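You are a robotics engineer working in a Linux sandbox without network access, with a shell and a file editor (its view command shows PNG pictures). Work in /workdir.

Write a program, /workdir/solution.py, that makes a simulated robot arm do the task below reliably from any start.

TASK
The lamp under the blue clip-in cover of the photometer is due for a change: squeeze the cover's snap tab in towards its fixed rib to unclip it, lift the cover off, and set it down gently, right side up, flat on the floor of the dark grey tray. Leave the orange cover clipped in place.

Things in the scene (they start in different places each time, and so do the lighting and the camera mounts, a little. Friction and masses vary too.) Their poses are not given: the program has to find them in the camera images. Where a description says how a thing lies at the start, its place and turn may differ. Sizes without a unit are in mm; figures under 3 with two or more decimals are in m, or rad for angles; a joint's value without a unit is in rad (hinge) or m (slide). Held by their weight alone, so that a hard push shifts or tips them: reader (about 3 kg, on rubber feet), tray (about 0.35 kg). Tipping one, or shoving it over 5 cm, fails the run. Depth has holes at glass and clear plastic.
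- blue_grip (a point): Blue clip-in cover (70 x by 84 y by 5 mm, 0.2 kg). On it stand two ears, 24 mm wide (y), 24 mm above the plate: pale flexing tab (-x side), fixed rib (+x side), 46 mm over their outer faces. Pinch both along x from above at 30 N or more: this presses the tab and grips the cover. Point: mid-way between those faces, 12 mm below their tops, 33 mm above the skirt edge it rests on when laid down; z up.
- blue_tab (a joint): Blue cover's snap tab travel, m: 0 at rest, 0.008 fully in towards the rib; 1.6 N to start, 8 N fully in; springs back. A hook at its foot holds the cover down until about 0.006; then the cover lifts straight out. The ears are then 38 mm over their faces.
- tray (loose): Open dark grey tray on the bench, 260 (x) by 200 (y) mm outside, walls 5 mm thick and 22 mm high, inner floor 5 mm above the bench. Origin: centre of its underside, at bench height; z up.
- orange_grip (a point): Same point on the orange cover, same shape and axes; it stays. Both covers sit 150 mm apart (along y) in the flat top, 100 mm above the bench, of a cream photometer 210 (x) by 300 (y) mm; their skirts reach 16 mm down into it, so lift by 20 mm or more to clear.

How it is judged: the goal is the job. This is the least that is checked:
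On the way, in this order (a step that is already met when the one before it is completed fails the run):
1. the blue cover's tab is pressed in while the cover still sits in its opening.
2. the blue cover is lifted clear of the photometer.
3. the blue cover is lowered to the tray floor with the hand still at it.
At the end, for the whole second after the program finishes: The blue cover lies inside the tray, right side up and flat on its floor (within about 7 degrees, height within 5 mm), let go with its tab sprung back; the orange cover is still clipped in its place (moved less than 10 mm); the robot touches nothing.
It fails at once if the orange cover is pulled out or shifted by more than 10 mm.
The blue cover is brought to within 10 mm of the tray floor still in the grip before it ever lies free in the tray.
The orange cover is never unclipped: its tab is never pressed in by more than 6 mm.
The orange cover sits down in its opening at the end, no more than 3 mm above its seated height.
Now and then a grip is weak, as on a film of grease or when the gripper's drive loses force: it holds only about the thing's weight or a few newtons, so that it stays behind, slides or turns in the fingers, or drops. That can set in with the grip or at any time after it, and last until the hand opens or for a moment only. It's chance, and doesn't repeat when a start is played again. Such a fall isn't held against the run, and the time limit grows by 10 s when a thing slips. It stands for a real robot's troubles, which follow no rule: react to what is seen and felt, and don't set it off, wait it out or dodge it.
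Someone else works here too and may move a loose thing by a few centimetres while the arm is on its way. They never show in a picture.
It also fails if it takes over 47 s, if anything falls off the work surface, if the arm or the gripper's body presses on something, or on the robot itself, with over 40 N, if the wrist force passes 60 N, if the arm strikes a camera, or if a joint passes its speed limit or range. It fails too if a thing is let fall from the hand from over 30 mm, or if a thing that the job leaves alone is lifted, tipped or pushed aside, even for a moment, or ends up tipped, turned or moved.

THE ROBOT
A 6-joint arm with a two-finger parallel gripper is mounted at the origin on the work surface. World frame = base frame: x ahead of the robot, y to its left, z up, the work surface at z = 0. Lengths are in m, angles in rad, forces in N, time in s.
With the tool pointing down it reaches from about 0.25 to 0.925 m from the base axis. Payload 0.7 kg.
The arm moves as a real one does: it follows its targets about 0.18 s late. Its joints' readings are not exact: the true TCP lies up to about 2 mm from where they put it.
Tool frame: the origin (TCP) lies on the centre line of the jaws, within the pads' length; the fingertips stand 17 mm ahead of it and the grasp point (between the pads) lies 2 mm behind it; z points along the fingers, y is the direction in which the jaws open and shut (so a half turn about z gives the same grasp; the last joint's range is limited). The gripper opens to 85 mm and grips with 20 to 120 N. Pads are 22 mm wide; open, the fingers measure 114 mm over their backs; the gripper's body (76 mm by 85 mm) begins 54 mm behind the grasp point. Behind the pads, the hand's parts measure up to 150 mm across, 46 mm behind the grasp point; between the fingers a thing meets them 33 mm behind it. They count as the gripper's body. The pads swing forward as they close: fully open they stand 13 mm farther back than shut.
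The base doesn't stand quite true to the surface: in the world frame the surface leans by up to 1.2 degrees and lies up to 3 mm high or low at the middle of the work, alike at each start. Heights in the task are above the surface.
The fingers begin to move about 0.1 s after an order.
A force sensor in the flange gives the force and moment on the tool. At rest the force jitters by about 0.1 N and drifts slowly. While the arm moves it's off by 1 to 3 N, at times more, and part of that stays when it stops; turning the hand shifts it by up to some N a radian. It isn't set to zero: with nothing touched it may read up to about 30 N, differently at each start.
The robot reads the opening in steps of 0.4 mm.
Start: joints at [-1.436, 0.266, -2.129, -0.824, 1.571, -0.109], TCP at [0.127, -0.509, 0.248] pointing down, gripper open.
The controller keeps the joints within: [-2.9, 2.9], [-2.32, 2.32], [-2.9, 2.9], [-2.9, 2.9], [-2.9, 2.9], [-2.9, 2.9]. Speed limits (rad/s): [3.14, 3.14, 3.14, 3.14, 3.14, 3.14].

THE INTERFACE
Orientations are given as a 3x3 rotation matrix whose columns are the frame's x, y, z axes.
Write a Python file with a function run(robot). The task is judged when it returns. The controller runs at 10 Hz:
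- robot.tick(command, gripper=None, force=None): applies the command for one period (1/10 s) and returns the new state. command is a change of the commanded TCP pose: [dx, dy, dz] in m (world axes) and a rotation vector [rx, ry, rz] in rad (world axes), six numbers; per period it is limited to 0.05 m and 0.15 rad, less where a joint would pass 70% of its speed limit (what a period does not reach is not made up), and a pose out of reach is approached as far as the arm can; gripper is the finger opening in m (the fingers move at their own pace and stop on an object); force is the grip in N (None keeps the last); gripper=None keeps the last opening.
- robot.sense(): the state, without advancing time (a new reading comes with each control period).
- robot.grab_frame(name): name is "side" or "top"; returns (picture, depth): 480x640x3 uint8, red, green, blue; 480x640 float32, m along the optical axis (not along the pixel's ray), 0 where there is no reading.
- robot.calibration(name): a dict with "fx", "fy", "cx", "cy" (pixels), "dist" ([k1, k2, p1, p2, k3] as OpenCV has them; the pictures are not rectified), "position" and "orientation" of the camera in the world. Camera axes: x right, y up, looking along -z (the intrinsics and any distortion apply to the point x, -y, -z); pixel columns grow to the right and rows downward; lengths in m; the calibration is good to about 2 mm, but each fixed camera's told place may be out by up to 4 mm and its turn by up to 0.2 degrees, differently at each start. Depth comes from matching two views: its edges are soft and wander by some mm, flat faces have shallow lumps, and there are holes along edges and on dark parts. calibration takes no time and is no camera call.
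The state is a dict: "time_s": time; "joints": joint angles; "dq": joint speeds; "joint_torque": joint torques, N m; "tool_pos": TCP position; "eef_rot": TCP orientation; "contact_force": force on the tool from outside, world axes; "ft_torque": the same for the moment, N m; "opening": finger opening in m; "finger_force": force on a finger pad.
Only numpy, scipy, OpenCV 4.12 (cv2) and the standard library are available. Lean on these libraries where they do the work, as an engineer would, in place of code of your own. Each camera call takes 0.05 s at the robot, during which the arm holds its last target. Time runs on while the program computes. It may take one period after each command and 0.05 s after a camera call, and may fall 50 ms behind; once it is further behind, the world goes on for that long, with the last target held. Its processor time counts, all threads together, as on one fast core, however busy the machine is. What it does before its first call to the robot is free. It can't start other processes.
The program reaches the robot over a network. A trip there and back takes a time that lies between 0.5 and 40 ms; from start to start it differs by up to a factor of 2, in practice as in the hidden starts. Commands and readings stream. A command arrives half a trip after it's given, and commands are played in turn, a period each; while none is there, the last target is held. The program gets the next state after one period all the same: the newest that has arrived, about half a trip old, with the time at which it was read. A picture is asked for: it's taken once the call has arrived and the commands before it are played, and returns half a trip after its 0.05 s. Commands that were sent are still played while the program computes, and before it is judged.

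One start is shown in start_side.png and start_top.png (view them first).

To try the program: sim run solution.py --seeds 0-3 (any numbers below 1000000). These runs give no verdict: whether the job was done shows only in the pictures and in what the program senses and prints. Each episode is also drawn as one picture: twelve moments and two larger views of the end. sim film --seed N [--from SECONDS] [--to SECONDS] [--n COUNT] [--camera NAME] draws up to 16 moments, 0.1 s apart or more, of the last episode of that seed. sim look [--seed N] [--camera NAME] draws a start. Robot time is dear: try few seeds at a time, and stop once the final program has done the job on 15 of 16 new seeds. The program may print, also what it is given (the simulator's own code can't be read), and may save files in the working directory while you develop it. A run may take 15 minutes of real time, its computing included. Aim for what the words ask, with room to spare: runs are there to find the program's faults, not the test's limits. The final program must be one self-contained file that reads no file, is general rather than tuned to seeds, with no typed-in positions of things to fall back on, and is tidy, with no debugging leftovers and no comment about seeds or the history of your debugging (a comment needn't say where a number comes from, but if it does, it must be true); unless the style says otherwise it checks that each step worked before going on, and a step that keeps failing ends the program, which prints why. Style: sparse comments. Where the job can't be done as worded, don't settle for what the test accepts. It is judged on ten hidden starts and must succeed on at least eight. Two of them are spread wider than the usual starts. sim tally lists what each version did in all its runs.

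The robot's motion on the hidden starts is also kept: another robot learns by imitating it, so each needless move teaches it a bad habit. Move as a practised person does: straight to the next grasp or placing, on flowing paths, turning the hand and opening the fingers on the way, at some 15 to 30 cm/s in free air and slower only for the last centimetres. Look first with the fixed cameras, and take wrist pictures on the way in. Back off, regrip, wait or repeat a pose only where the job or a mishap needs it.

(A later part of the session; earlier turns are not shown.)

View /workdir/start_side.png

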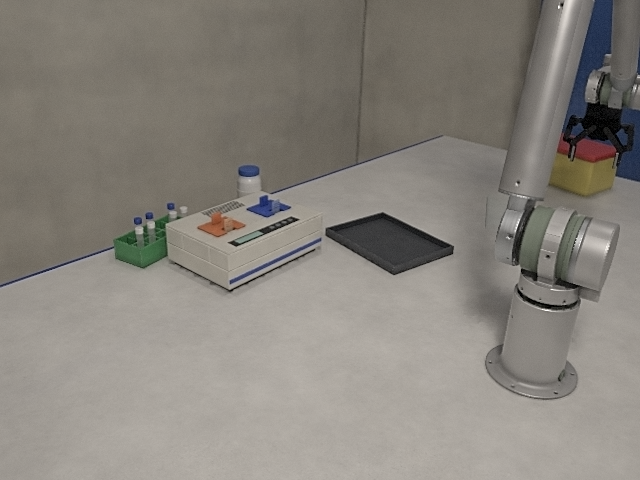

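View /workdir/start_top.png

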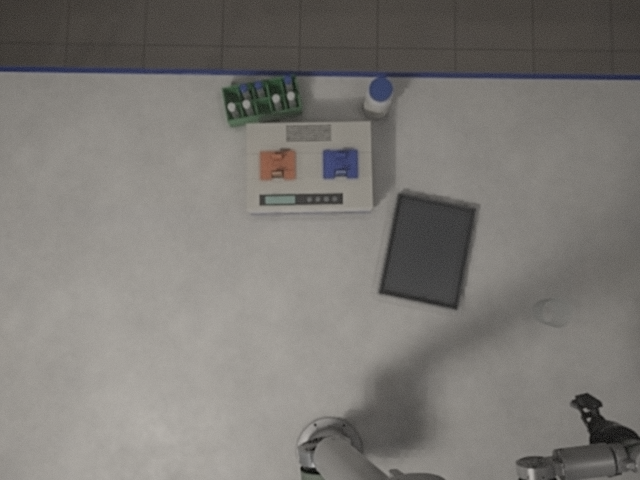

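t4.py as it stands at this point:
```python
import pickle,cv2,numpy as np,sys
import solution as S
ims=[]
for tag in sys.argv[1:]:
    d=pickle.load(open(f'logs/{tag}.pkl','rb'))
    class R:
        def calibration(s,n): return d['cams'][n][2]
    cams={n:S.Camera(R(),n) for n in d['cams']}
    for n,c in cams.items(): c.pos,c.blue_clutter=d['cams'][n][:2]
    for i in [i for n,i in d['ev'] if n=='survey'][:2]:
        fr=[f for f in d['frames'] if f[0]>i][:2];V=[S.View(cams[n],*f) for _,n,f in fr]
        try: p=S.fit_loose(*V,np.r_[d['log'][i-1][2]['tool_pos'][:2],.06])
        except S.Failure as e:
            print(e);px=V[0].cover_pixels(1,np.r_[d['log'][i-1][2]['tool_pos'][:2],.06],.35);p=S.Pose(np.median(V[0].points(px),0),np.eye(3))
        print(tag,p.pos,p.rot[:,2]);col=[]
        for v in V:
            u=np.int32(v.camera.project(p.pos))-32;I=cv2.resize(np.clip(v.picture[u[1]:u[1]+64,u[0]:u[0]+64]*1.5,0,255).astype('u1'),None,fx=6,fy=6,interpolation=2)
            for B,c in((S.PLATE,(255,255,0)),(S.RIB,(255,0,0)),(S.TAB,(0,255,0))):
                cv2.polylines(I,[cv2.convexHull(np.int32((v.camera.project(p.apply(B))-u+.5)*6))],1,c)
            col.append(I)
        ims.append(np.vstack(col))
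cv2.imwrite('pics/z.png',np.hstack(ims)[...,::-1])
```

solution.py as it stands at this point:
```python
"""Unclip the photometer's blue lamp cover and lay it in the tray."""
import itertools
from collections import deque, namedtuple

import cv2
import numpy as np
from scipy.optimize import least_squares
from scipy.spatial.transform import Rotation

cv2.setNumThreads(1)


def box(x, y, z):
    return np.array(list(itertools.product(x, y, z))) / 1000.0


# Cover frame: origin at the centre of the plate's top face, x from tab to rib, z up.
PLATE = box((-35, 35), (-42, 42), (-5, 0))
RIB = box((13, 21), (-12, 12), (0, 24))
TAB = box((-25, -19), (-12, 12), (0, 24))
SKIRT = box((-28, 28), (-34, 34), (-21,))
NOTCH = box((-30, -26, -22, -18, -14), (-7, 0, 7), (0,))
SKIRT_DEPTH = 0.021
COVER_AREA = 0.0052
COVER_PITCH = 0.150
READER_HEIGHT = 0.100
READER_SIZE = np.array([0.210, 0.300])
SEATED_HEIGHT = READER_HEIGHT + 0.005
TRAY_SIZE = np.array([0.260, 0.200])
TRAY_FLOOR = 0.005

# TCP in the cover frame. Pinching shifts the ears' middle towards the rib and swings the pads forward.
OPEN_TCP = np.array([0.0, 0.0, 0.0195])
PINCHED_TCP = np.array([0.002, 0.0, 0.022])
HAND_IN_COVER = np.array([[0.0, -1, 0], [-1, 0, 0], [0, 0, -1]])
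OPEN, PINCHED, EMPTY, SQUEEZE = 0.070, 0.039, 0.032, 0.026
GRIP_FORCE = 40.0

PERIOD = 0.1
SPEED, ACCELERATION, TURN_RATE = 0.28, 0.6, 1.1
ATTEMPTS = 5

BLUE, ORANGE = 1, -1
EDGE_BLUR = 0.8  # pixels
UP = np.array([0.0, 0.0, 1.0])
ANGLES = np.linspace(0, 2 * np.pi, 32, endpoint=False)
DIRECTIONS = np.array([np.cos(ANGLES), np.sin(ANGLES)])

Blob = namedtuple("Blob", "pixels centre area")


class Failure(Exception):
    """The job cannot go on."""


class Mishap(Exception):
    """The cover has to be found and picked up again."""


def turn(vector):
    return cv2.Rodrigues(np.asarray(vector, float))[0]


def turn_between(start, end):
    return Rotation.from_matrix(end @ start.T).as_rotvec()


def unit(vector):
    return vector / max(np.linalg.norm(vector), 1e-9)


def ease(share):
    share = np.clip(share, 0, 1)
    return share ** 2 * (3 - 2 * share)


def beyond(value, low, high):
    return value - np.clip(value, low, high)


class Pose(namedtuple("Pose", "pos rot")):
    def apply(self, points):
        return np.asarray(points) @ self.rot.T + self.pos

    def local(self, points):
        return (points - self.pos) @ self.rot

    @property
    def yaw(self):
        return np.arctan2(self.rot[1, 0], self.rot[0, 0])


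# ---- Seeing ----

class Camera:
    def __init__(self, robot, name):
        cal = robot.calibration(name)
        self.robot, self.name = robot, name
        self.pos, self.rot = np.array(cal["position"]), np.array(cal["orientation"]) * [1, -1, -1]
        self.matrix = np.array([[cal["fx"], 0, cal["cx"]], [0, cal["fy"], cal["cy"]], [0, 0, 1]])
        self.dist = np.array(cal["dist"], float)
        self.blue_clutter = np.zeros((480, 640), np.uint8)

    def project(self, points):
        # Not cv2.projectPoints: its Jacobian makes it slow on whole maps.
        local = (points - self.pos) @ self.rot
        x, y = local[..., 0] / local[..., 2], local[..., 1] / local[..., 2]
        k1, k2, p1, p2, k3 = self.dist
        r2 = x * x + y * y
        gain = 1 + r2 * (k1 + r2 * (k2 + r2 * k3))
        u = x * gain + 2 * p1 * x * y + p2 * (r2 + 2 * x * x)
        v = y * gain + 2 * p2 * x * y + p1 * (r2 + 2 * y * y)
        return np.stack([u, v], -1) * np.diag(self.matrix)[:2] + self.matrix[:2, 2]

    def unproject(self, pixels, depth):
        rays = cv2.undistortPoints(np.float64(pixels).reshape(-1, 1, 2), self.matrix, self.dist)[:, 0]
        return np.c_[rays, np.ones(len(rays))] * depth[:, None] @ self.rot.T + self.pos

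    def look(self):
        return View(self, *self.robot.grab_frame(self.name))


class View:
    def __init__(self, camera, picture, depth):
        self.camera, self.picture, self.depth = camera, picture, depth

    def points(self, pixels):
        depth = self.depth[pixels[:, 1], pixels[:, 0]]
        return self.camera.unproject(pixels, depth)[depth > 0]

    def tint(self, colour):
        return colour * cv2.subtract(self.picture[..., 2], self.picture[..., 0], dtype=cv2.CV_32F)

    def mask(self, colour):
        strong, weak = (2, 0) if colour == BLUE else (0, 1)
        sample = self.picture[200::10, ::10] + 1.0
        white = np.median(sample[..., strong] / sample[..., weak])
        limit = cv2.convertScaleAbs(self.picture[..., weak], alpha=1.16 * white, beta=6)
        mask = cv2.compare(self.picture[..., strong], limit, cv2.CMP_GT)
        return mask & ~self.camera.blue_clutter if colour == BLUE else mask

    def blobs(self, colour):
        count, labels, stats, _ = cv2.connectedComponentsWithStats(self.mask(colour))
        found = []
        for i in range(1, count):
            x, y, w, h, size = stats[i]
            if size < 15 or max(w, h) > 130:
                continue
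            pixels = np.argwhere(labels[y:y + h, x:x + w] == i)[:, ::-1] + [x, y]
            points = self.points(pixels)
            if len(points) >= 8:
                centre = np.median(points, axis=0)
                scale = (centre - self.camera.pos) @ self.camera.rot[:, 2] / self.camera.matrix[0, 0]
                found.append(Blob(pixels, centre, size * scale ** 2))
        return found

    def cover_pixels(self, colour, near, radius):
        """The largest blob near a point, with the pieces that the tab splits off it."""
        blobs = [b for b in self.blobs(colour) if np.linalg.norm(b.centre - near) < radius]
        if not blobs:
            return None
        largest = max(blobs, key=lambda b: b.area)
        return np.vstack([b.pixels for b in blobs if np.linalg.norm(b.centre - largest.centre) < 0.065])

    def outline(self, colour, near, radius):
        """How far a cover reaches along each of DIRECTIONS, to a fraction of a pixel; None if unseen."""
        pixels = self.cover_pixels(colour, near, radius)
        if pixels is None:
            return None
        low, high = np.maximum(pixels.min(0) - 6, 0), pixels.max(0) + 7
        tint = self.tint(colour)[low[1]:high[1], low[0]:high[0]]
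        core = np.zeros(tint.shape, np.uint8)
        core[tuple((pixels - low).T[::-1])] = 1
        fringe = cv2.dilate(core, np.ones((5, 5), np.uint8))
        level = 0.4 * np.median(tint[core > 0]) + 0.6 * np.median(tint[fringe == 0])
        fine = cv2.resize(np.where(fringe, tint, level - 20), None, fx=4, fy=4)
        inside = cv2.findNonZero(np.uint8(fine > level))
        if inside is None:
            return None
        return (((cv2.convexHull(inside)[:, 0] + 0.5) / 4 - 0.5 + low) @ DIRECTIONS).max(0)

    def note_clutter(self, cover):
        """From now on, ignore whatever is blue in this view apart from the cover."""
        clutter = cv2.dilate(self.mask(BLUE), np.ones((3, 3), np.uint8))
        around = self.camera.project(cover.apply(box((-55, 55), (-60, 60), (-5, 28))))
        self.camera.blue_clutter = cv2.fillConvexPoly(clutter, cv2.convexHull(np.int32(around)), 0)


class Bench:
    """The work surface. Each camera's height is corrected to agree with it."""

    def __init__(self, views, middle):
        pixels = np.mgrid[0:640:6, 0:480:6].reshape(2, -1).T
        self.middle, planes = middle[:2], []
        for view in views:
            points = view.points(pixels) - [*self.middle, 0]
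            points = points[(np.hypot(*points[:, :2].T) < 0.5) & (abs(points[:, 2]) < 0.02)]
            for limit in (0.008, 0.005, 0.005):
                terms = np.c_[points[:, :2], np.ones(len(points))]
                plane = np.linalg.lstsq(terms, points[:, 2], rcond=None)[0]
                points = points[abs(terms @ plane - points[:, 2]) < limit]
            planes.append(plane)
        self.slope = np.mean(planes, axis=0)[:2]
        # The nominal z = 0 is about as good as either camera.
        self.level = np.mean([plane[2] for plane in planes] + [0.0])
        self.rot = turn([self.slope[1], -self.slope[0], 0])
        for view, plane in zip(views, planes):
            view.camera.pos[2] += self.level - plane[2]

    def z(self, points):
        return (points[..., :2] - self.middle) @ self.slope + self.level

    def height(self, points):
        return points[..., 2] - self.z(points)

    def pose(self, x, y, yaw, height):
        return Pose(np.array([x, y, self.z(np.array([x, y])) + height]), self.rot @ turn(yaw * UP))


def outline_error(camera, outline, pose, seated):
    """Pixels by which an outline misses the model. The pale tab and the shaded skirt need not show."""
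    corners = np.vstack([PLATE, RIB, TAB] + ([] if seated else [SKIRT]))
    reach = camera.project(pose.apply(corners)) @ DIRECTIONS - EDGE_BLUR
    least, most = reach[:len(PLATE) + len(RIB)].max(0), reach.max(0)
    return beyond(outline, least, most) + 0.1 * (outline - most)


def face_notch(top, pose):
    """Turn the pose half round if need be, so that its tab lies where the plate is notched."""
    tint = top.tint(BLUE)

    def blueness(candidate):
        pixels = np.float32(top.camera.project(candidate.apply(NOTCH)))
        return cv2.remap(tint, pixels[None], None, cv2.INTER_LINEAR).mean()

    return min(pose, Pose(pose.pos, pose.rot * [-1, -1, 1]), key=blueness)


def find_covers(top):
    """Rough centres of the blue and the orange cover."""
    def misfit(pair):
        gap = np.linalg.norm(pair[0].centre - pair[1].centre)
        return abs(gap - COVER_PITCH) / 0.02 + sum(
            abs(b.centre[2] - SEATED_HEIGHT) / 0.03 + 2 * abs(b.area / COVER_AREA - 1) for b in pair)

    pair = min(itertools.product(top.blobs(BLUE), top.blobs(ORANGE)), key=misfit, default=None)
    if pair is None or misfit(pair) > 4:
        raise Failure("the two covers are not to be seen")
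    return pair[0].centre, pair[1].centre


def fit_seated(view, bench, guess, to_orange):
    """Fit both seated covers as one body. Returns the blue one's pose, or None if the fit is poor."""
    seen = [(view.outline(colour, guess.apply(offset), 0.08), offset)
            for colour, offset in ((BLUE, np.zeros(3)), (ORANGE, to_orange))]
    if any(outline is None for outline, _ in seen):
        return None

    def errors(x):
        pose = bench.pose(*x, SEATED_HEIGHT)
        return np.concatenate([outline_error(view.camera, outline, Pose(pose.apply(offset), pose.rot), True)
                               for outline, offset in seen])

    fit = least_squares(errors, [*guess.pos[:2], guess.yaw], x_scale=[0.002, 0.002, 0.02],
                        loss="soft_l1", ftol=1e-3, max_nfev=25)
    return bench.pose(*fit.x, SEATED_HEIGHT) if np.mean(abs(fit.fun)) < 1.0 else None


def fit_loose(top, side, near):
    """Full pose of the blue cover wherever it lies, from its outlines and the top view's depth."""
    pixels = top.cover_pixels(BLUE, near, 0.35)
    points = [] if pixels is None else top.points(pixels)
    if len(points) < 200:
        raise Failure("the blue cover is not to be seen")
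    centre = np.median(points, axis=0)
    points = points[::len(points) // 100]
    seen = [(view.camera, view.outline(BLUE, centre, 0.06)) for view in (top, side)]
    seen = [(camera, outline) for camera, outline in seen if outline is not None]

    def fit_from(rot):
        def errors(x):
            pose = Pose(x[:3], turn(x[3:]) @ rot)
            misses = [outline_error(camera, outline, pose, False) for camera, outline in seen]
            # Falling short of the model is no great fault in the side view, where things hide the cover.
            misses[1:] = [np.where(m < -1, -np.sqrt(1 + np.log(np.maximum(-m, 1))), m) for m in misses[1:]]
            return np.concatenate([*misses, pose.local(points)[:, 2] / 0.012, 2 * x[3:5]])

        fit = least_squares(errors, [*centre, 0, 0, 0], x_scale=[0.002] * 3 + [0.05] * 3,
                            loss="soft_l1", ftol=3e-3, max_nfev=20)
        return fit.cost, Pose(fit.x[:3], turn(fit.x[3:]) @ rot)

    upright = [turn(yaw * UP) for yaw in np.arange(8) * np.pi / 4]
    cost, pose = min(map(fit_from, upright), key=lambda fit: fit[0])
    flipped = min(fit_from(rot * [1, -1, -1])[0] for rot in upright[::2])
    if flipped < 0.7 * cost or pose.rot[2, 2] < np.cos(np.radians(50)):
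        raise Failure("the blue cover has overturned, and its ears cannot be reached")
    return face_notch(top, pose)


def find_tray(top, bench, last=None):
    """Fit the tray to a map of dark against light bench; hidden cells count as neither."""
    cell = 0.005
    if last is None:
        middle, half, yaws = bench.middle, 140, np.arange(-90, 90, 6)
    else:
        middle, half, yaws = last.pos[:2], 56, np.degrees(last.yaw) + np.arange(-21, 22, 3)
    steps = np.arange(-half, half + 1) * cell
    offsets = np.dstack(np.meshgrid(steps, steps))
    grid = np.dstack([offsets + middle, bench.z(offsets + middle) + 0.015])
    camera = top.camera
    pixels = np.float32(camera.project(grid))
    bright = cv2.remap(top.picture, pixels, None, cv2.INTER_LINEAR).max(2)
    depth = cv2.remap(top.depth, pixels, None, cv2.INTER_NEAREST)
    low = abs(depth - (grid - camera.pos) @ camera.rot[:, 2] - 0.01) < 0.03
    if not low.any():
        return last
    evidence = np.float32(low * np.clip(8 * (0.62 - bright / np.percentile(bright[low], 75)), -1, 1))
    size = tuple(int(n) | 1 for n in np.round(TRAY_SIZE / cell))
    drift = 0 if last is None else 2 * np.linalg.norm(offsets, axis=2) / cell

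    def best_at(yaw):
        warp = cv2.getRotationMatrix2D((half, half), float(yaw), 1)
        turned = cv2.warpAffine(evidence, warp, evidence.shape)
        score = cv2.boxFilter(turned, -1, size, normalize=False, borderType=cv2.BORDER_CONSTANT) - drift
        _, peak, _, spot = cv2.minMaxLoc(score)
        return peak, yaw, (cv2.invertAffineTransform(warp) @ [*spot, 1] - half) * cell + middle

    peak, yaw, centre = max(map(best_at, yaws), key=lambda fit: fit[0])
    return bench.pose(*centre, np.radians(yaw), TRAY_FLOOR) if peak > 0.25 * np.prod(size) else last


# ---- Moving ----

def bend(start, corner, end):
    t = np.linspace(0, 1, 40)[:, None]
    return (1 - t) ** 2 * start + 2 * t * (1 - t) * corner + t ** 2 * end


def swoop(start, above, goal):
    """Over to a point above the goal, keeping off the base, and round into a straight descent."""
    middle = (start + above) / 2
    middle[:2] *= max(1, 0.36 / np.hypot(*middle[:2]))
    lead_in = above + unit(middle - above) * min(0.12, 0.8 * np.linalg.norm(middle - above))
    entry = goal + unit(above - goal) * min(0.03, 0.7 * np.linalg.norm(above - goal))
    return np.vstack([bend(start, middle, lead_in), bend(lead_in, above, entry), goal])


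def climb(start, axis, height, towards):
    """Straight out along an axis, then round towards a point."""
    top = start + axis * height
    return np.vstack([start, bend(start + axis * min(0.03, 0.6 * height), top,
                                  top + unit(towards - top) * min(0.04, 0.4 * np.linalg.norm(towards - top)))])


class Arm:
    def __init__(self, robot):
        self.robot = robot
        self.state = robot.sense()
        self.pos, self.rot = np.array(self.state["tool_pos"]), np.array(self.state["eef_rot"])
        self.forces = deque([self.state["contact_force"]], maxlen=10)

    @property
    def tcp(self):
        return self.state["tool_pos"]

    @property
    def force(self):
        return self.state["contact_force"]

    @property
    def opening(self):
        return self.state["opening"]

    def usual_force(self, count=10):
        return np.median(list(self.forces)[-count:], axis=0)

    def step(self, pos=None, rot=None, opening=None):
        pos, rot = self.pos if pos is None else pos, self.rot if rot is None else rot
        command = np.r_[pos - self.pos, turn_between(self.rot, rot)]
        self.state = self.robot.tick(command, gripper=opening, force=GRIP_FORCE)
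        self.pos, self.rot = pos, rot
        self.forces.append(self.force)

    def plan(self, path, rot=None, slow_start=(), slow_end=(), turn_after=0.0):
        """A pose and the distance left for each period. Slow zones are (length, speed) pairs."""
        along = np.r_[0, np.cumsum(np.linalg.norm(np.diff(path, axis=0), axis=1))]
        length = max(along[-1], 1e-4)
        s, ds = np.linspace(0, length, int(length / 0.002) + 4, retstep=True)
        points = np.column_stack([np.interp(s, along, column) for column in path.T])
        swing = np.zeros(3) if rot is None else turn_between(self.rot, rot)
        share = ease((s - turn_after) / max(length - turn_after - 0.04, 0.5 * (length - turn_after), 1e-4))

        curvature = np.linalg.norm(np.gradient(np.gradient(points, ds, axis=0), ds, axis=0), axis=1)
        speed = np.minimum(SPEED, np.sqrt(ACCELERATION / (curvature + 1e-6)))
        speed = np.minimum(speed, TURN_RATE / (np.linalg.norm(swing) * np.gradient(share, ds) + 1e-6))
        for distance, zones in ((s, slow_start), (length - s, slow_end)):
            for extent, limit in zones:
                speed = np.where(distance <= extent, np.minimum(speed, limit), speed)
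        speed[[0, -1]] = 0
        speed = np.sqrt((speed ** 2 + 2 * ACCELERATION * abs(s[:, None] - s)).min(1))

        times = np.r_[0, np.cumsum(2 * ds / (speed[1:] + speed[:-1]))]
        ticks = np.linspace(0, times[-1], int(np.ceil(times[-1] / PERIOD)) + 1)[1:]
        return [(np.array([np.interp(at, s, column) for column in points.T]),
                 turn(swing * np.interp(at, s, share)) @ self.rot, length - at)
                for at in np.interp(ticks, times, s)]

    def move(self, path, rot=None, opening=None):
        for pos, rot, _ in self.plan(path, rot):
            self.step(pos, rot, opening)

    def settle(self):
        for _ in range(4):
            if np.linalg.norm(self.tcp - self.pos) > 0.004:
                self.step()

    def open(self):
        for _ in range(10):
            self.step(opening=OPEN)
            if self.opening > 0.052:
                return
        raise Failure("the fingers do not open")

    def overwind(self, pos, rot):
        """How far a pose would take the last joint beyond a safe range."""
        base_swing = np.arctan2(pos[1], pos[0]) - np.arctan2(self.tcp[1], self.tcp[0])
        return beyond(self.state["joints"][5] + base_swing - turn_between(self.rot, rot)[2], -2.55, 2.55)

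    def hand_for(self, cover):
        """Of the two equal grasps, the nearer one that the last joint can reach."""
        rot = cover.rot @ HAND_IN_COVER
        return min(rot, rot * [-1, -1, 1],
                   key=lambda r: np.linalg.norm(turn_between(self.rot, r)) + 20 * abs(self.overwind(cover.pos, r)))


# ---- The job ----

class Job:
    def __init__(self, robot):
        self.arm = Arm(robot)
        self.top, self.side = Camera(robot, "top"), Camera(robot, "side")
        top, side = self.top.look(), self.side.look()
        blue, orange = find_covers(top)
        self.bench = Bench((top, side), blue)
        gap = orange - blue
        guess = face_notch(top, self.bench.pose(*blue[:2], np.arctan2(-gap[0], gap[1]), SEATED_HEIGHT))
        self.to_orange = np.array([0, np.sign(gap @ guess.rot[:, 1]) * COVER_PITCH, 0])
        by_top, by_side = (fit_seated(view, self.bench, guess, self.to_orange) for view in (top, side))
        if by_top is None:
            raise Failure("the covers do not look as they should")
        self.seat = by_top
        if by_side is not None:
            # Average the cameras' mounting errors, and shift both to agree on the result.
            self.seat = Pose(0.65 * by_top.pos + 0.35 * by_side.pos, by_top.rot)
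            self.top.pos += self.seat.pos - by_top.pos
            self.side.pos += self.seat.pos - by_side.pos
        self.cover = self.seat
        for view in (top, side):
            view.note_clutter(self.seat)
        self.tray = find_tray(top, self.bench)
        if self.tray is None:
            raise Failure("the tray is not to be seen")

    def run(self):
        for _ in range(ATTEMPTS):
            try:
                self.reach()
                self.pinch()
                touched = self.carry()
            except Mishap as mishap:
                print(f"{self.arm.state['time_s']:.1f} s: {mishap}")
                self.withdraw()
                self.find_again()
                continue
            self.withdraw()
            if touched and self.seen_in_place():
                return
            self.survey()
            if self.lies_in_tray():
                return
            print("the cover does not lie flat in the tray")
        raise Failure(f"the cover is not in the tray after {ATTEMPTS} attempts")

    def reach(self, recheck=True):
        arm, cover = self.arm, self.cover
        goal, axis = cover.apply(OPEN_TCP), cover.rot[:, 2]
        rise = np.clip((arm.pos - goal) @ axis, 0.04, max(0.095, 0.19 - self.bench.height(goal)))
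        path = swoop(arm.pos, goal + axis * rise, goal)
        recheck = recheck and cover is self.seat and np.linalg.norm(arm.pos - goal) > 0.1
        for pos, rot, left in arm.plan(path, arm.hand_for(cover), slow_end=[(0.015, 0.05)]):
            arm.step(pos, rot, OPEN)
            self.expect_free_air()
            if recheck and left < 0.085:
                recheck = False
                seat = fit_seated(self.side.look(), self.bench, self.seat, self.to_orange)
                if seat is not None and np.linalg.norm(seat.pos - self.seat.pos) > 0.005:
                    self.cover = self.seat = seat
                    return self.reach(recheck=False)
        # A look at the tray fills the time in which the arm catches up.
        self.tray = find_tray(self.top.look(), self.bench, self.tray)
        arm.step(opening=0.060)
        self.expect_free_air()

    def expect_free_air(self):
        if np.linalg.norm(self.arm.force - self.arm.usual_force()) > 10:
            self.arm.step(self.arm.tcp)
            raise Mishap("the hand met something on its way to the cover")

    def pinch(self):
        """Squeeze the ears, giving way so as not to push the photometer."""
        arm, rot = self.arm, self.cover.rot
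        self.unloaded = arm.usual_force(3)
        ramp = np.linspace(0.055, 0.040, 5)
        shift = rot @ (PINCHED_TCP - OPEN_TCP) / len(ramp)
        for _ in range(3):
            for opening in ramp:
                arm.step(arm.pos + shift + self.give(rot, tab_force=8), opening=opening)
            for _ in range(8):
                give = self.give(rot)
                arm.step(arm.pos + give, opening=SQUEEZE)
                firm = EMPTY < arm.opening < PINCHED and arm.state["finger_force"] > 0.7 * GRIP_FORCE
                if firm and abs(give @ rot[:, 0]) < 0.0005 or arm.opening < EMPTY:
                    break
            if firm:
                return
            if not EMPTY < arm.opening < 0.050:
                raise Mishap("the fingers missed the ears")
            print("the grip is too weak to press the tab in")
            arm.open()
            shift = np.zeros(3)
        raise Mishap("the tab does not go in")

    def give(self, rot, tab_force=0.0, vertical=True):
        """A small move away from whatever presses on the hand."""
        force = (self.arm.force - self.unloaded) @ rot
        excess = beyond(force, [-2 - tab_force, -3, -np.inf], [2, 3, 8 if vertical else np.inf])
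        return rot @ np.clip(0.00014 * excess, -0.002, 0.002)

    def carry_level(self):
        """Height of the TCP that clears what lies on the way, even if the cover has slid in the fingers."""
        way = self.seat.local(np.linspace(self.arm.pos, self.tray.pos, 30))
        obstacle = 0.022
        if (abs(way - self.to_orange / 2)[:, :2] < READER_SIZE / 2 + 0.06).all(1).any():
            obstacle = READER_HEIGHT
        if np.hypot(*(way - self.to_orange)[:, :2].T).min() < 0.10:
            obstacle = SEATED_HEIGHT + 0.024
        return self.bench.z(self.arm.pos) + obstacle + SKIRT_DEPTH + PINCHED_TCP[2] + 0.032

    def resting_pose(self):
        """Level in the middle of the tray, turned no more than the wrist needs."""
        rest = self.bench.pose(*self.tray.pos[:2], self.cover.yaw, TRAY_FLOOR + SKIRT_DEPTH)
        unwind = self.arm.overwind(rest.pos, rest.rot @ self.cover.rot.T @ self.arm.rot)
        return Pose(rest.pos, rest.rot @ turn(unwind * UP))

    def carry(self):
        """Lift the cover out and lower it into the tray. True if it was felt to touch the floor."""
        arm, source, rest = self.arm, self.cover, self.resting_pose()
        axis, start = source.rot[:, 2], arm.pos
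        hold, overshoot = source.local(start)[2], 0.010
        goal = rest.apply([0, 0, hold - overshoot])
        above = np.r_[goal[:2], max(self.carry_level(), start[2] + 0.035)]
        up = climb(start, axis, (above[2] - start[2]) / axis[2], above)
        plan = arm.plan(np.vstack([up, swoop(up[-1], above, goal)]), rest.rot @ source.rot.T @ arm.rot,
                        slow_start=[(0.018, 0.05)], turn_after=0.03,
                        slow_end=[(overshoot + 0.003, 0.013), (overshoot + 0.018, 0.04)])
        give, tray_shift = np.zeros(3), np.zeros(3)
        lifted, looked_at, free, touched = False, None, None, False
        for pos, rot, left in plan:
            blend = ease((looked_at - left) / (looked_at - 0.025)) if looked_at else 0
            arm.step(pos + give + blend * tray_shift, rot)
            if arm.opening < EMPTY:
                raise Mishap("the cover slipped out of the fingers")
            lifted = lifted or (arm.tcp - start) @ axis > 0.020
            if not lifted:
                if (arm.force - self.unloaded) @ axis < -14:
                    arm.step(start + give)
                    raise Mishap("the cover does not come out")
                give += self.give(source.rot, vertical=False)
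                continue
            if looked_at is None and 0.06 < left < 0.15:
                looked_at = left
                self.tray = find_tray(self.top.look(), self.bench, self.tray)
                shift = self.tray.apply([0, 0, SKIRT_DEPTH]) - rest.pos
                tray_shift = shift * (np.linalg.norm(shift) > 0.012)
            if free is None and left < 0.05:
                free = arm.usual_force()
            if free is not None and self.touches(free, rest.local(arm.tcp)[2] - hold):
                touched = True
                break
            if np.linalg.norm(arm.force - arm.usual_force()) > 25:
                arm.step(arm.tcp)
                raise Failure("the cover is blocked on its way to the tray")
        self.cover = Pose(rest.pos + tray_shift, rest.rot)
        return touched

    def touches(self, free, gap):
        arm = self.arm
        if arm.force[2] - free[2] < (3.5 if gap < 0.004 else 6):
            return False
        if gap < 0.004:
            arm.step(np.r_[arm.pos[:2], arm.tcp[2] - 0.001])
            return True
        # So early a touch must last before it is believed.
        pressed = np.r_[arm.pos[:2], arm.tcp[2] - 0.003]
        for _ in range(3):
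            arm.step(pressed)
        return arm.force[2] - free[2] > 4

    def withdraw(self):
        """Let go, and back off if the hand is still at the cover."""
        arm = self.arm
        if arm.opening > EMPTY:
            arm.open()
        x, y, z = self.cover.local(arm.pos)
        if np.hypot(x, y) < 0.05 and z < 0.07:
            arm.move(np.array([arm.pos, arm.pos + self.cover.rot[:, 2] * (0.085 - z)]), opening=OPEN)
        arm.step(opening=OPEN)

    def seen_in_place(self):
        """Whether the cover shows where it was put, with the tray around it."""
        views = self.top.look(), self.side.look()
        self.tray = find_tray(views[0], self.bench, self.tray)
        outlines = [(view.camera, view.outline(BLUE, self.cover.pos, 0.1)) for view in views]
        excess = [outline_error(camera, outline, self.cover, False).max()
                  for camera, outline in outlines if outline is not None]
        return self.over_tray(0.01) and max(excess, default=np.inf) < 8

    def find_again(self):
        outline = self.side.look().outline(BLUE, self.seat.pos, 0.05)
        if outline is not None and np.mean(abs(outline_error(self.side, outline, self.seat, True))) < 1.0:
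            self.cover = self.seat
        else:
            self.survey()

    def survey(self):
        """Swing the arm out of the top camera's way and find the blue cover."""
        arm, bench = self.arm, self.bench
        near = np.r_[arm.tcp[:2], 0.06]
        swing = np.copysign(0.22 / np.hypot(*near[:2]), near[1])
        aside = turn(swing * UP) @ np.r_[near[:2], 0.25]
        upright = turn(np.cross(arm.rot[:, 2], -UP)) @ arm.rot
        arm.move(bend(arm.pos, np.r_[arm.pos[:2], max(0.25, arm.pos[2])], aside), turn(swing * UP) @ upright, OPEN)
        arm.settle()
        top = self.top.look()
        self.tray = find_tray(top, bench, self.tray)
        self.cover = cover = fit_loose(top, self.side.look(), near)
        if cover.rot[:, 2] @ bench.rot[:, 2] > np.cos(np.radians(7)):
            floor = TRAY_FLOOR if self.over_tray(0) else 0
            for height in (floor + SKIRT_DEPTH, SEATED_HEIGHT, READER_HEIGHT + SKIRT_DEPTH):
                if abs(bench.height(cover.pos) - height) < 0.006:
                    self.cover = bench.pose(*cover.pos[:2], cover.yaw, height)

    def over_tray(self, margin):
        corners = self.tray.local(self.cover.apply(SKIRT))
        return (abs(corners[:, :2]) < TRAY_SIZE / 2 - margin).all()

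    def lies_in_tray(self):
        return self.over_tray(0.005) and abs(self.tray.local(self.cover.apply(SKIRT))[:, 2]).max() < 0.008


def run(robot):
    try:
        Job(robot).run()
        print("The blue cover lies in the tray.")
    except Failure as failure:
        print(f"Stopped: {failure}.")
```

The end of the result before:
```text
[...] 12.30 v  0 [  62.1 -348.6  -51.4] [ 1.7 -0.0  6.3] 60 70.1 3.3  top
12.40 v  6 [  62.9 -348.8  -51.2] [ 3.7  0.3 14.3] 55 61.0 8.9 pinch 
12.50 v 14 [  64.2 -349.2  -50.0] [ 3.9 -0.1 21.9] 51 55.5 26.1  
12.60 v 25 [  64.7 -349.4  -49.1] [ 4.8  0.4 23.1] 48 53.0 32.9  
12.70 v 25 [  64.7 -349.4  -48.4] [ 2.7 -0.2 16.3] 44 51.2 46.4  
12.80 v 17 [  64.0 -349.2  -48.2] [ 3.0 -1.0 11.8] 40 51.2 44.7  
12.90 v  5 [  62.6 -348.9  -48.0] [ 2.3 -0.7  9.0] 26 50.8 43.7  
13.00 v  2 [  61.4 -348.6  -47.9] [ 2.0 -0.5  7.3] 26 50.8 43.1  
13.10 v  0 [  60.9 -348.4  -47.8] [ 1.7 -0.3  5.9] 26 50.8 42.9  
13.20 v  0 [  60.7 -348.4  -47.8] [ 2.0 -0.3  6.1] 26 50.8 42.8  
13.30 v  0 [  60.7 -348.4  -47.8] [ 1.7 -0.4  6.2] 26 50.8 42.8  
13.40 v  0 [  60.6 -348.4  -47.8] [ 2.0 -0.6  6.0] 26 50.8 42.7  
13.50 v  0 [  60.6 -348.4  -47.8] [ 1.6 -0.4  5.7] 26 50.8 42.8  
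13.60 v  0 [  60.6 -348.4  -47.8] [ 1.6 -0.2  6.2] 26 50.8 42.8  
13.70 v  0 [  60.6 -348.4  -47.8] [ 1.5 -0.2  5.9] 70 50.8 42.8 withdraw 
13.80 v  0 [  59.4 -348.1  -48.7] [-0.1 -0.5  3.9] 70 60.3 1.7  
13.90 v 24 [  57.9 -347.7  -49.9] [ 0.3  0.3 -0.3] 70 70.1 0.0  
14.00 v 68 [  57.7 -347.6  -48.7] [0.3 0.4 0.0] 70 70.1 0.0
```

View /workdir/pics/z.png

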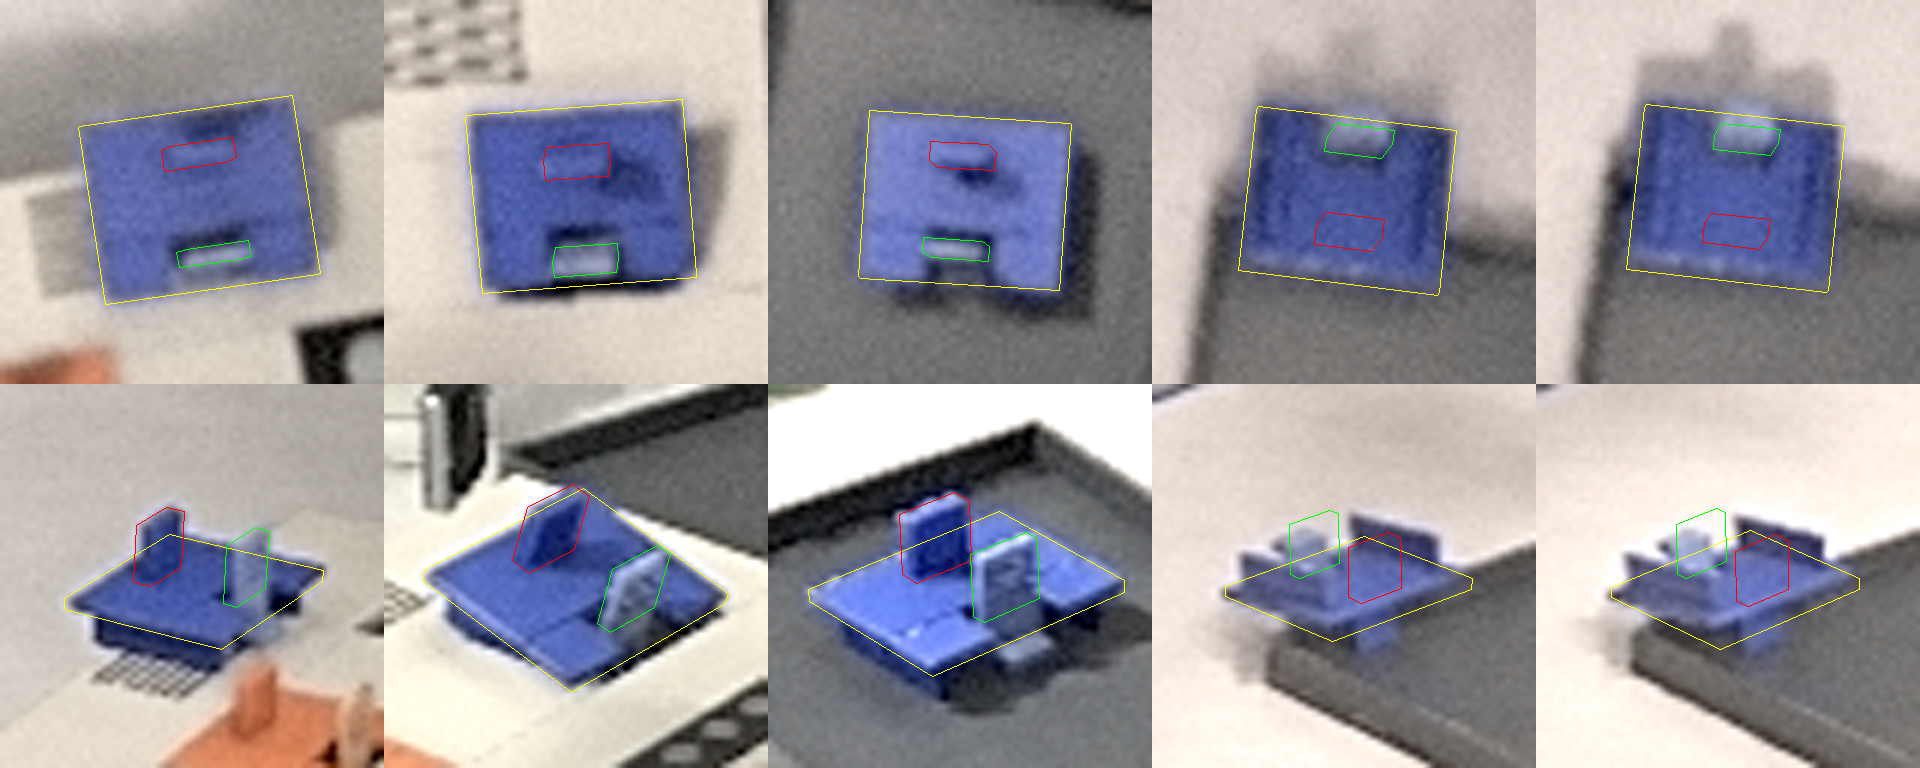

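```bash
cd /workdir; python - <<'E'
s=open('solution.py').read()
def rep(a,b):
    global s
    assert s.count(a)==1,a
    s=s.replace(a,b)
def between(a,b,new):
    global s
    i=s.index(a);j=s.index(b,i);s=s[:i]+new+s[j:]
rep("SKIRT = box((-28, 28), (-34, 34), (-21,))\n",'''SKIRT = box((-28, 28), (-34, 34), (-21,))
SKIRT_WALLS = [box((-28, 28), (-34, -31), (-21, -5)), box((-28, 28), (31, 34), (-21, -5))]
HOOK = box((-33, -19), (-12, 12), (-19, 0))
''')
rep('''def face_notch(''','''def silhouette_error(view, pose):
    """Share of the cover's silhouette on which the picture and the model disagree."""
    def draw(parts):
        image = np.zeros(view.depth.shape, np.uint8)
        for part in parts:
            corners = np.int32(view.camera.project(pose.apply(part)) * 16)
            cv2.fillConvexPoly(image, cv2.convexHull(corners), 1, shift=4)
        return image > 0

    body, pale = draw([PLATE, RIB, *SKIRT_WALLS]), draw([TAB, HOOK])
    nearby = draw([box((-55, 55), (-60, 60), (-35, 35))])
    return np.count_nonzero((body != (view.mask(BLUE) > 0)) & nearby & ~pale) / max(body.sum(), 1)


def face_notch(''')
between("    upright = [turn(","\n\ndef find_tray",'''    starts = [turn(yaw * UP) * flip for yaw in np.arange(8) * np.pi / 4 for flip in ([1, 1, 1], [1, -1, -1])]
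    fits=[fit_from(r) for r in starts]
    for c,p in sorted(fits,key=lambda f:f[0])[:7]: print('   %.1f'%c,p.rot[:,2].round(2),round(np.degrees(p.yaw)),round(p.pos[2],3),round(silhouette_error(top,p),3),round(silhouette_error(side,p),3))
    return min(fits,key=lambda f:f[0]/100+silhouette_error(side,f[1]))[1]
''')
open('solution.py','w').write(s)
E
python t4.py 406_-258 516_126 546_-69 676_115
```

```text
   54.9 [-0.01 -0.02  1.  ] -173 0.119 0.044 0.153
   56.0 [-0.03 -0.03  1.  ] 7 0.119 0.037 0.103
   61.3 [-0.01  0.03 -1.  ] 7 0.116 0.048 0.375
   63.1 [-0.03  0.02 -1.  ] -173 0.115 0.056 0.324
   92.7 [ 0.  0. -1.] -75 0.115 0.318 0.369
   94.4 [-0.01 -0.01 -1.  ] 105 0.114 0.316 0.307
   94.5 [-0.02 -0.01 -1.  ] 105 0.114 0.315 0.306
406_-258 [ 0.4786813  -0.18117633  0.11915882] [-0.03100829 -0.03344426  0.99895944]
   28.6 [-0.3  -0.04  0.95] -175 0.117 0.051 0.125
   28.6 [-0.3  -0.04  0.95] -175 0.117 0.051 0.125
   30.1 [ 0.3   0.02 -0.95] 5 0.113 0.047 0.169
   30.1 [ 0.3   0.01 -0.96] 5 0.113 0.04 0.173
   30.4 [ 0.3   0.02 -0.95] -175 0.113 0.055 0.169
   30.4 [ 0.3   0.02 -0.95] -175 0.113 0.053 0.169
   30.9 [-0.32 -0.02  0.95] 5 0.118 0.057 0.12
516_126 [0.52410454 0.12627468 0.11689929] [-0.30304285 -0.04194221  0.95205351]
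   53.1 [-0.01 -0.02  1.  ] 178 0.025 0.179 0.336
   53.1 [-0.01 -0.02  1.  ] 178 0.025 0.18 0.333
   56.9 [ 0.   -0.02  1.  ] -2 0.025 0.181 0.264
   57.0 [-0.03 -0.01  1.  ] -1 0.025 0.178 0.236
   58.1 [ 0.01  0.02 -1.  ] -2 0.021 0.18 0.401
   58.2 [ 0.02 -0.02 -1.  ] -3 0.021 0.182 0.373
   59.6 [ 0.07 -0.05 -1.  ] 177 0.021 0.184 0.289
546_-69 [0.57799848 0.22128263 0.02548643] [-0.02620737 -0.00848177  0.99962054]
   36.3 [-0.06  0.02 -1.  ] -7 0.023 0.079 0.176
   36.3 [-0.06  0.02 -1.  ] -7 0.023 0.079 0.179
   39.2 [-0.07  0.02 -1.  ] 173 0.023 0.07 0.112
   39.2 [-0.07  0.02 -1.  ] 173 0.023 0.07 0.114
   41.4 [ 0.04 -0.01  1.  ] 173 0.026 0.078 0.416
   41.7 [0.01 0.02 1.  ] 173 0.026 0.074 0.387
   42.4 [ 0.04 -0.02  1.  ] -7 0.026 0.074 0.405
676_115 [ 0.67782522 -0.23718115  0.02252181] [-0.06869702  0.02364016 -0.99735744]
   45.5 [-0.06  0.03 -1.  ] -6 0.022 0.082 0.192
   45.5 [-0.06  0.03 -1.  ] -6 0.022 0.082 0.192
   48.4 [-0.07  0.03 -1.  ] 174 0.022 0.076 0.116
   48.4 [-0.07  0.03 -1.  ] 174 0.022 0.074 0.118
   51.6 [-0.    0.03  1.  ] 174 0.026 0.08 0.384
   51.7 [0.03 0.03 1.  ] 174 0.026 0.084 0.412
   52.7 [ 0.04 -0.02  1.  ] -6 0.025 0.079 0.415
676_115 [ 0.66862029 -0.23661548  0.02218371] [-0.06798634  0.03159467 -0.99718586]
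```

```bash
cd /workdir; python - <<'E'
s=open('solution.py').read()
def rep(a,b):
    global s
    assert s.count(a)==1,a
    s=s.replace(a,b)
def between(a,b,new):
    global s
    i=s.index(a);j=s.index(b,i);s=s[:i]+new+s[j:]
between("    fits=[fit_from","\n\ndef find_tray",'''    fits = sorted(map(fit_from, starts), key=lambda fit: fit[0])[:8]
    pose = min(fits, key=lambda fit: fit[0] / 100 + silhouette_error(side, fit[1]))[1]
    if pose.rot[2, 2] < np.cos(np.radians(50)):
        raise Failure("the blue cover has overturned, and its ears cannot be reached")
    return face_notch(top, pose)
''')
open('solution.py','w').write(s)
E
python mk.py; sim run dev.py --seeds 10-21 | grep -v -e drawn
```

```text
seed 10: ran (11.0 s)
  peaks (forces smoothed over 0.04 s; joint_speed as a share of its limit): {'wrist_N': 15.53, 'joint_speed': 0.28}
  printed:
    reach None t3.9 cover [517.  73. 104.] yaw -6 tilt 0 tray [ 477. -291.] tcp [ 0.4 -0.3 22.3] q6 1.71
    pinch None t4.6 cover [517.  73. 104.] yaw -6 tilt 0 tray [ 477. -291.] tcp [ 2.6  0.  21.8] q6 1.71
    carry True t8.4 cover [ 477. -291.   24.] yaw -6 tilt 0 tray [ 473. -297.] tcp [ 4.4 -1.4 20.9] q6 1.03
    seen_in_place True t9.5 cover [ 477. -291.   24.] yaw -6 tilt 0 tray [ 478. -296.] tcp [ 0.6  0.7 79.1] q6 1.03
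    The blue cover lies in the tray.
    log 517_73
seed 11: ran (10.83 s)
  peaks (forces smoothed over 0.04 s; joint_speed as a share of its limit): {'wrist_N': 21.26, 'joint_speed': 0.33}
  printed:
    reach None t3.7 cover [445.  34. 107.] yaw -17 tilt 0 tray [ 378. -234.] tcp [ 0.2 -0.3 22.6] q6 1.81
    pinch None t4.7 cover [445.  34. 107.] yaw -17 tilt 0 tray [ 378. -234.] tcp [ 3.7  0.4 22. ] q6 1.81
    carry True t8.3 cover [ 378. -234.   28.] yaw -17 tilt 0 tray [ 378. -234.] tcp [ 4.3 -0.9 20.7] q6 1.19
    seen_in_place True t9.4 cover [ 378. -234.   28.] yaw -17 tilt 0 tray [ 378. -234.] tcp [ 0.1  0.6 79.4] q6 1.19
    The blue cover lies in the tray.
    log 445_34
seed 12: ran (10.17 s)
  peaks (forces smoothed over 0.04 s; joint_speed as a share of its limit): {'wrist_N': 17.51, 'joint_speed': 0.31}
  printed:
    reach None t3.4 cover [ 562. -152.  104.] yaw -20 tilt 0 tray [430. 135.] tcp [ 0.4 -0.4 22.1] q6 1.55
    pinch None t4.1 cover [ 562. -152.  104.] yaw -20 tilt 0 tray [430. 135.] tcp [ 2.9 -0.3 22.2] q6 1.55
    carry True t7.6 cover [430. 135.  27.] yaw -20 tilt 0 tray [425. 136.] tcp [ 4.5  0.4 21. ] q6 2.09
    seen_in_place True t8.7 cover [430. 135.  27.] yaw -20 tilt 0 tray [425. 136.] tcp [ 0.8 -1.3 78.8] q6 2.09
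    The blue cover lies in the tray.
    log 562_-152
seed 13: ran (9.87 s)
  peaks (forces smoothed over 0.04 s; joint_speed as a share of its limit): {'wrist_N': 11.35, 'joint_speed': 0.25}; upsets: ['tray was moved 32 mm at 5.1 s']
  printed:
    reach None t3.0 cover [ 440. -187.  108.] yaw 0 tilt 0 tray [589. 101.] tcp [ 0.2 -0.6 22.4] q6 1.04
    pinch None t3.7 cover [ 440. -187.  108.] yaw 0 tilt 0 tray [589. 101.] tcp [ 1.1  0.3 20.7] q6 1.04
    carry True t7.3 cover [568.  75.  30.] yaw 0 tilt 0 tray [568.  75.] tcp [ 0.9 -0.2 19.7] q6 1.59
    seen_in_place True t8.4 cover [568.  75.  30.] yaw 0 tilt 0 tray [568.  75.] tcp [-2.1 -0.1 78.6] q6 1.59
    The blue cover lies in the tray.
    log 440_-187
seed 14: ran (10.84 s)
  peaks (forces smoothed over 0.04 s; joint_speed as a share of its limit): {'wrist_N': 15.09, 'joint_speed': 0.18}
  printed:
    reach None t3.6 cover [ 619. -155.  103.] yaw 24 tilt 0 tray [485. 267.] tcp [ 0.  -0.6 21.8] q6 0.81
    pinch None t4.3 cover [ 619. -155.  103.] yaw 24 tilt 0 tray [485. 267.] tcp [ 2.1 -0.  21.6] q6 0.81
    carry True t8.2 cover [485. 267.  26.] yaw 24 tilt 0 tray [485. 267.] tcp [ 0.6 -0.5 21.1] q6 1.55
    seen_in_place True t9.3 cover [485. 267.  26.] yaw 24 tilt 0 tray [485. 267.] tcp [-2.4 -0.1 78.3] q6 1.55
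    The blue cover lies in the tray.
    log 619_-155
seed 15: ran (11.5 s)
  peaks (forces smoothed over 0.04 s; joint_speed as a share of its limit): {'wrist_N': 20.2, 'joint_speed': 0.38}
  printed:
    reach None t3.9 cover [450. 114. 108.] yaw -32 tilt 0 tray [ 474. -274.] tcp [ 0.5 -0.1 22.6] q6 2.25
    pinch None t4.9 cover [450. 114. 108.] yaw -32 tilt 0 tray [ 474. -274.] tcp [ 4.5  1.6 22.7] q6 2.24
    carry True t8.9 cover [ 474. -274.   28.] yaw -32 tilt 0 tray [ 474. -274.] tcp [ 4.4 -0.2 21.5] q6 1.50
    seen_in_place True t10.0 cover [ 474. -274.   28.] yaw -32 tilt 0 tray [ 474. -274.] tcp [ 0.9 -0.5 78.9] q6 1.50
    The blue cover lies in the tray.
    log 450_114
seed 16: ran (10.77 s)
  peaks (forces smoothed over 0.04 s; joint_speed as a share of its limit): {'wrist_N': 15.82, 'joint_speed': 0.23}; upsets: ['tray was moved 20 mm at 6.0 s']
  printed:
    reach None t3.4 cover [432. -38. 104.] yaw 21 tilt 0 tray [633. 301.] tcp [ 0.3 -0.4 22.7] q6 0.99
    pinch None t4.4 cover [432. -38. 104.] yaw 21 tilt 0 tray [633. 301.] tcp [ 3.8  0.  22.1] q6 1.00
    carry True t8.2 cover [655. 294.  25.] yaw 21 tilt 0 tray [655. 294.] tcp [ 3.5  0.7 21.6] q6 1.55
    seen_in_place True t9.3 cover [655. 294.  25.] yaw 21 tilt 0 tray [655. 294.] tcp [ 2.1 -0.2 80.5] q6 1.55
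    The blue cover lies in the tray.
    log 432_-38
seed 17: ran (12.45 s)
  peaks (forces smoothed over 0.04 s; joint_speed as a share of its limit): {'wrist_N': 22.11, 'joint_speed': 0.27}
  printed:
    reach None t4.8 cover [563. 284. 110.] yaw 1 tilt 0 tray [ 432. -156.] tcp [ 0.3 -0.3 22. ] q6 1.93
    pinch None t5.5 cover [563. 284. 110.] yaw 1 tilt 0 tray [ 432. -156.] tcp [ 3.1  0.6 22.8] q6 1.93
    carry True t9.8 cover [ 432. -156.   31.] yaw 1 tilt 0 tray [ 432. -156.] tcp [ 4.8 -1.1 20.8] q6 1.09
    seen_in_place True t10.9 cover [ 432. -156.   31.] yaw 1 tilt 0 tray [ 432. -156.] tcp [ 0.7  0.9 78.5] q6 1.09
    The blue cover lies in the tray.
    log 563_284
seed 18: ran (11.15 s)
  peaks (forces smoothed over 0.04 s; joint_speed as a share of its limit): {'wrist_N': 13.83, 'joint_speed': 0.34}; upsets: ['tray was moved 35 mm at 6.7 s']
  printed:
    reach None t3.4 cover [ 625. -332.  106.] yaw -34 tilt 0 tray [609. 169.] tcp [ 0.5 -0.3 22. ] q6 1.60
    pinch None t4.2 cover [ 625. -332.  106.] yaw -34 tilt 0 tray [609. 169.] tcp [ 6.3 -0.1 24.7] q6 1.60
    carry True t8.5 cover [639. 179.  31.] yaw -34 tilt 0 tray [639. 179.] tcp [ 4.2  1.1 22.2] q6 2.35
    seen_in_place True t9.6 cover [639. 179.  31.] yaw -34 tilt 0 tray [639. 179.] tcp [ 2.5 -0.1 80.2] q6 2.35
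    The blue cover lies in the tray.
    log 625_-332
seed 19: ran (11.35 s)
  peaks (forces smoothed over 0.04 s; joint_speed as a share of its limit): {'wrist_N': 15.24, 'joint_speed': 0.24}
  printed:
    reach None t3.4 cover [ 583. -242.  106.] yaw -4 tilt 0 tray [511. 307.] tcp [ 0.3 -0.5 22. ] q6 1.15
    pinch None t4.0 cover [ 583. -242.  106.] yaw -4 tilt 0 tray [511. 307.] tcp [ 1.1  0.1 20.9] q6 1.16
    carry True t8.7 cover [511. 307.  30.] yaw -4 tilt 0 tray [511. 307.] tcp [ 1.1  0.4 19.3] q6 2.08
    seen_in_place True t9.8 cover [511. 307.  30.] yaw -4 tilt 0 tray [511. 307.] tcp [-1.9 -0.8 78.3] q6 2.08
    The blue cover lies in the tray.
    log 583_-242
seed 20: ran (10.58 s)
  peaks (forces smoothed over 0.04 s; joint_speed as a share of its limit): {'wrist_N': 15.14, 'joint_speed': 0.2}; upsets: ['tray was moved 26 mm at 5.8 s']
  printed:
    reach None t3.3 cover [ 575. -221.  109.] yaw 8 tilt 0 tray [535. 235.] tcp [ 0.2 -0.5 22. ] q6 0.98
    pinch None t4.0 cover [ 575. -221.  109.] yaw 8 tilt 0 tray [535. 235.] tcp [ 2.2 -0.3 21.9] q6 0.98
    carry True t8.0 cover [511. 251.  31.] yaw 8 tilt 0 tray [511. 251.] tcp [ 3.7  0.  21.6] q6 1.79
    seen_in_place True t9.1 cover [511. 251.  31.] yaw 8 tilt 0 tray [511. 251.] tcp [ 0.4 -0.4 79. ] q6 1.79
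    The blue cover lies in the tray.
    log 575_-221
seed 21: ran (12.48 s)
  peaks (forces smoothed over 0.04 s; joint_speed as a share of its limit): {'wrist_N': 21.82, 'joint_speed': 0.33}
  printed:
    reach None t4.6 cover [616. 236. 107.] yaw -30 tilt 0 tray [ 462. -126.] tcp [ 0.5 -0.1 22.1] q6 2.38
    pinch None t5.8 cover [616. 236. 107.] yaw -30 tilt 0 tray [ 462. -126.] tcp [ 3.   0.7 22.4] q6 2.38
    carry True t9.9 cover [ 462. -126.   28.] yaw -30 tilt 0 tray [ 462. -126.] tcp [ 1.8 -0.4 21.1] q6 1.72
    seen_in_place True t11.0 cover [ 462. -126.   28.] yaw -30 tilt 0 tray [ 462. -126.] tcp [-2.5 -1.1 78.9] q6 1.72
    The blue cover lies in the tray.
    log 616_236
12 run
```

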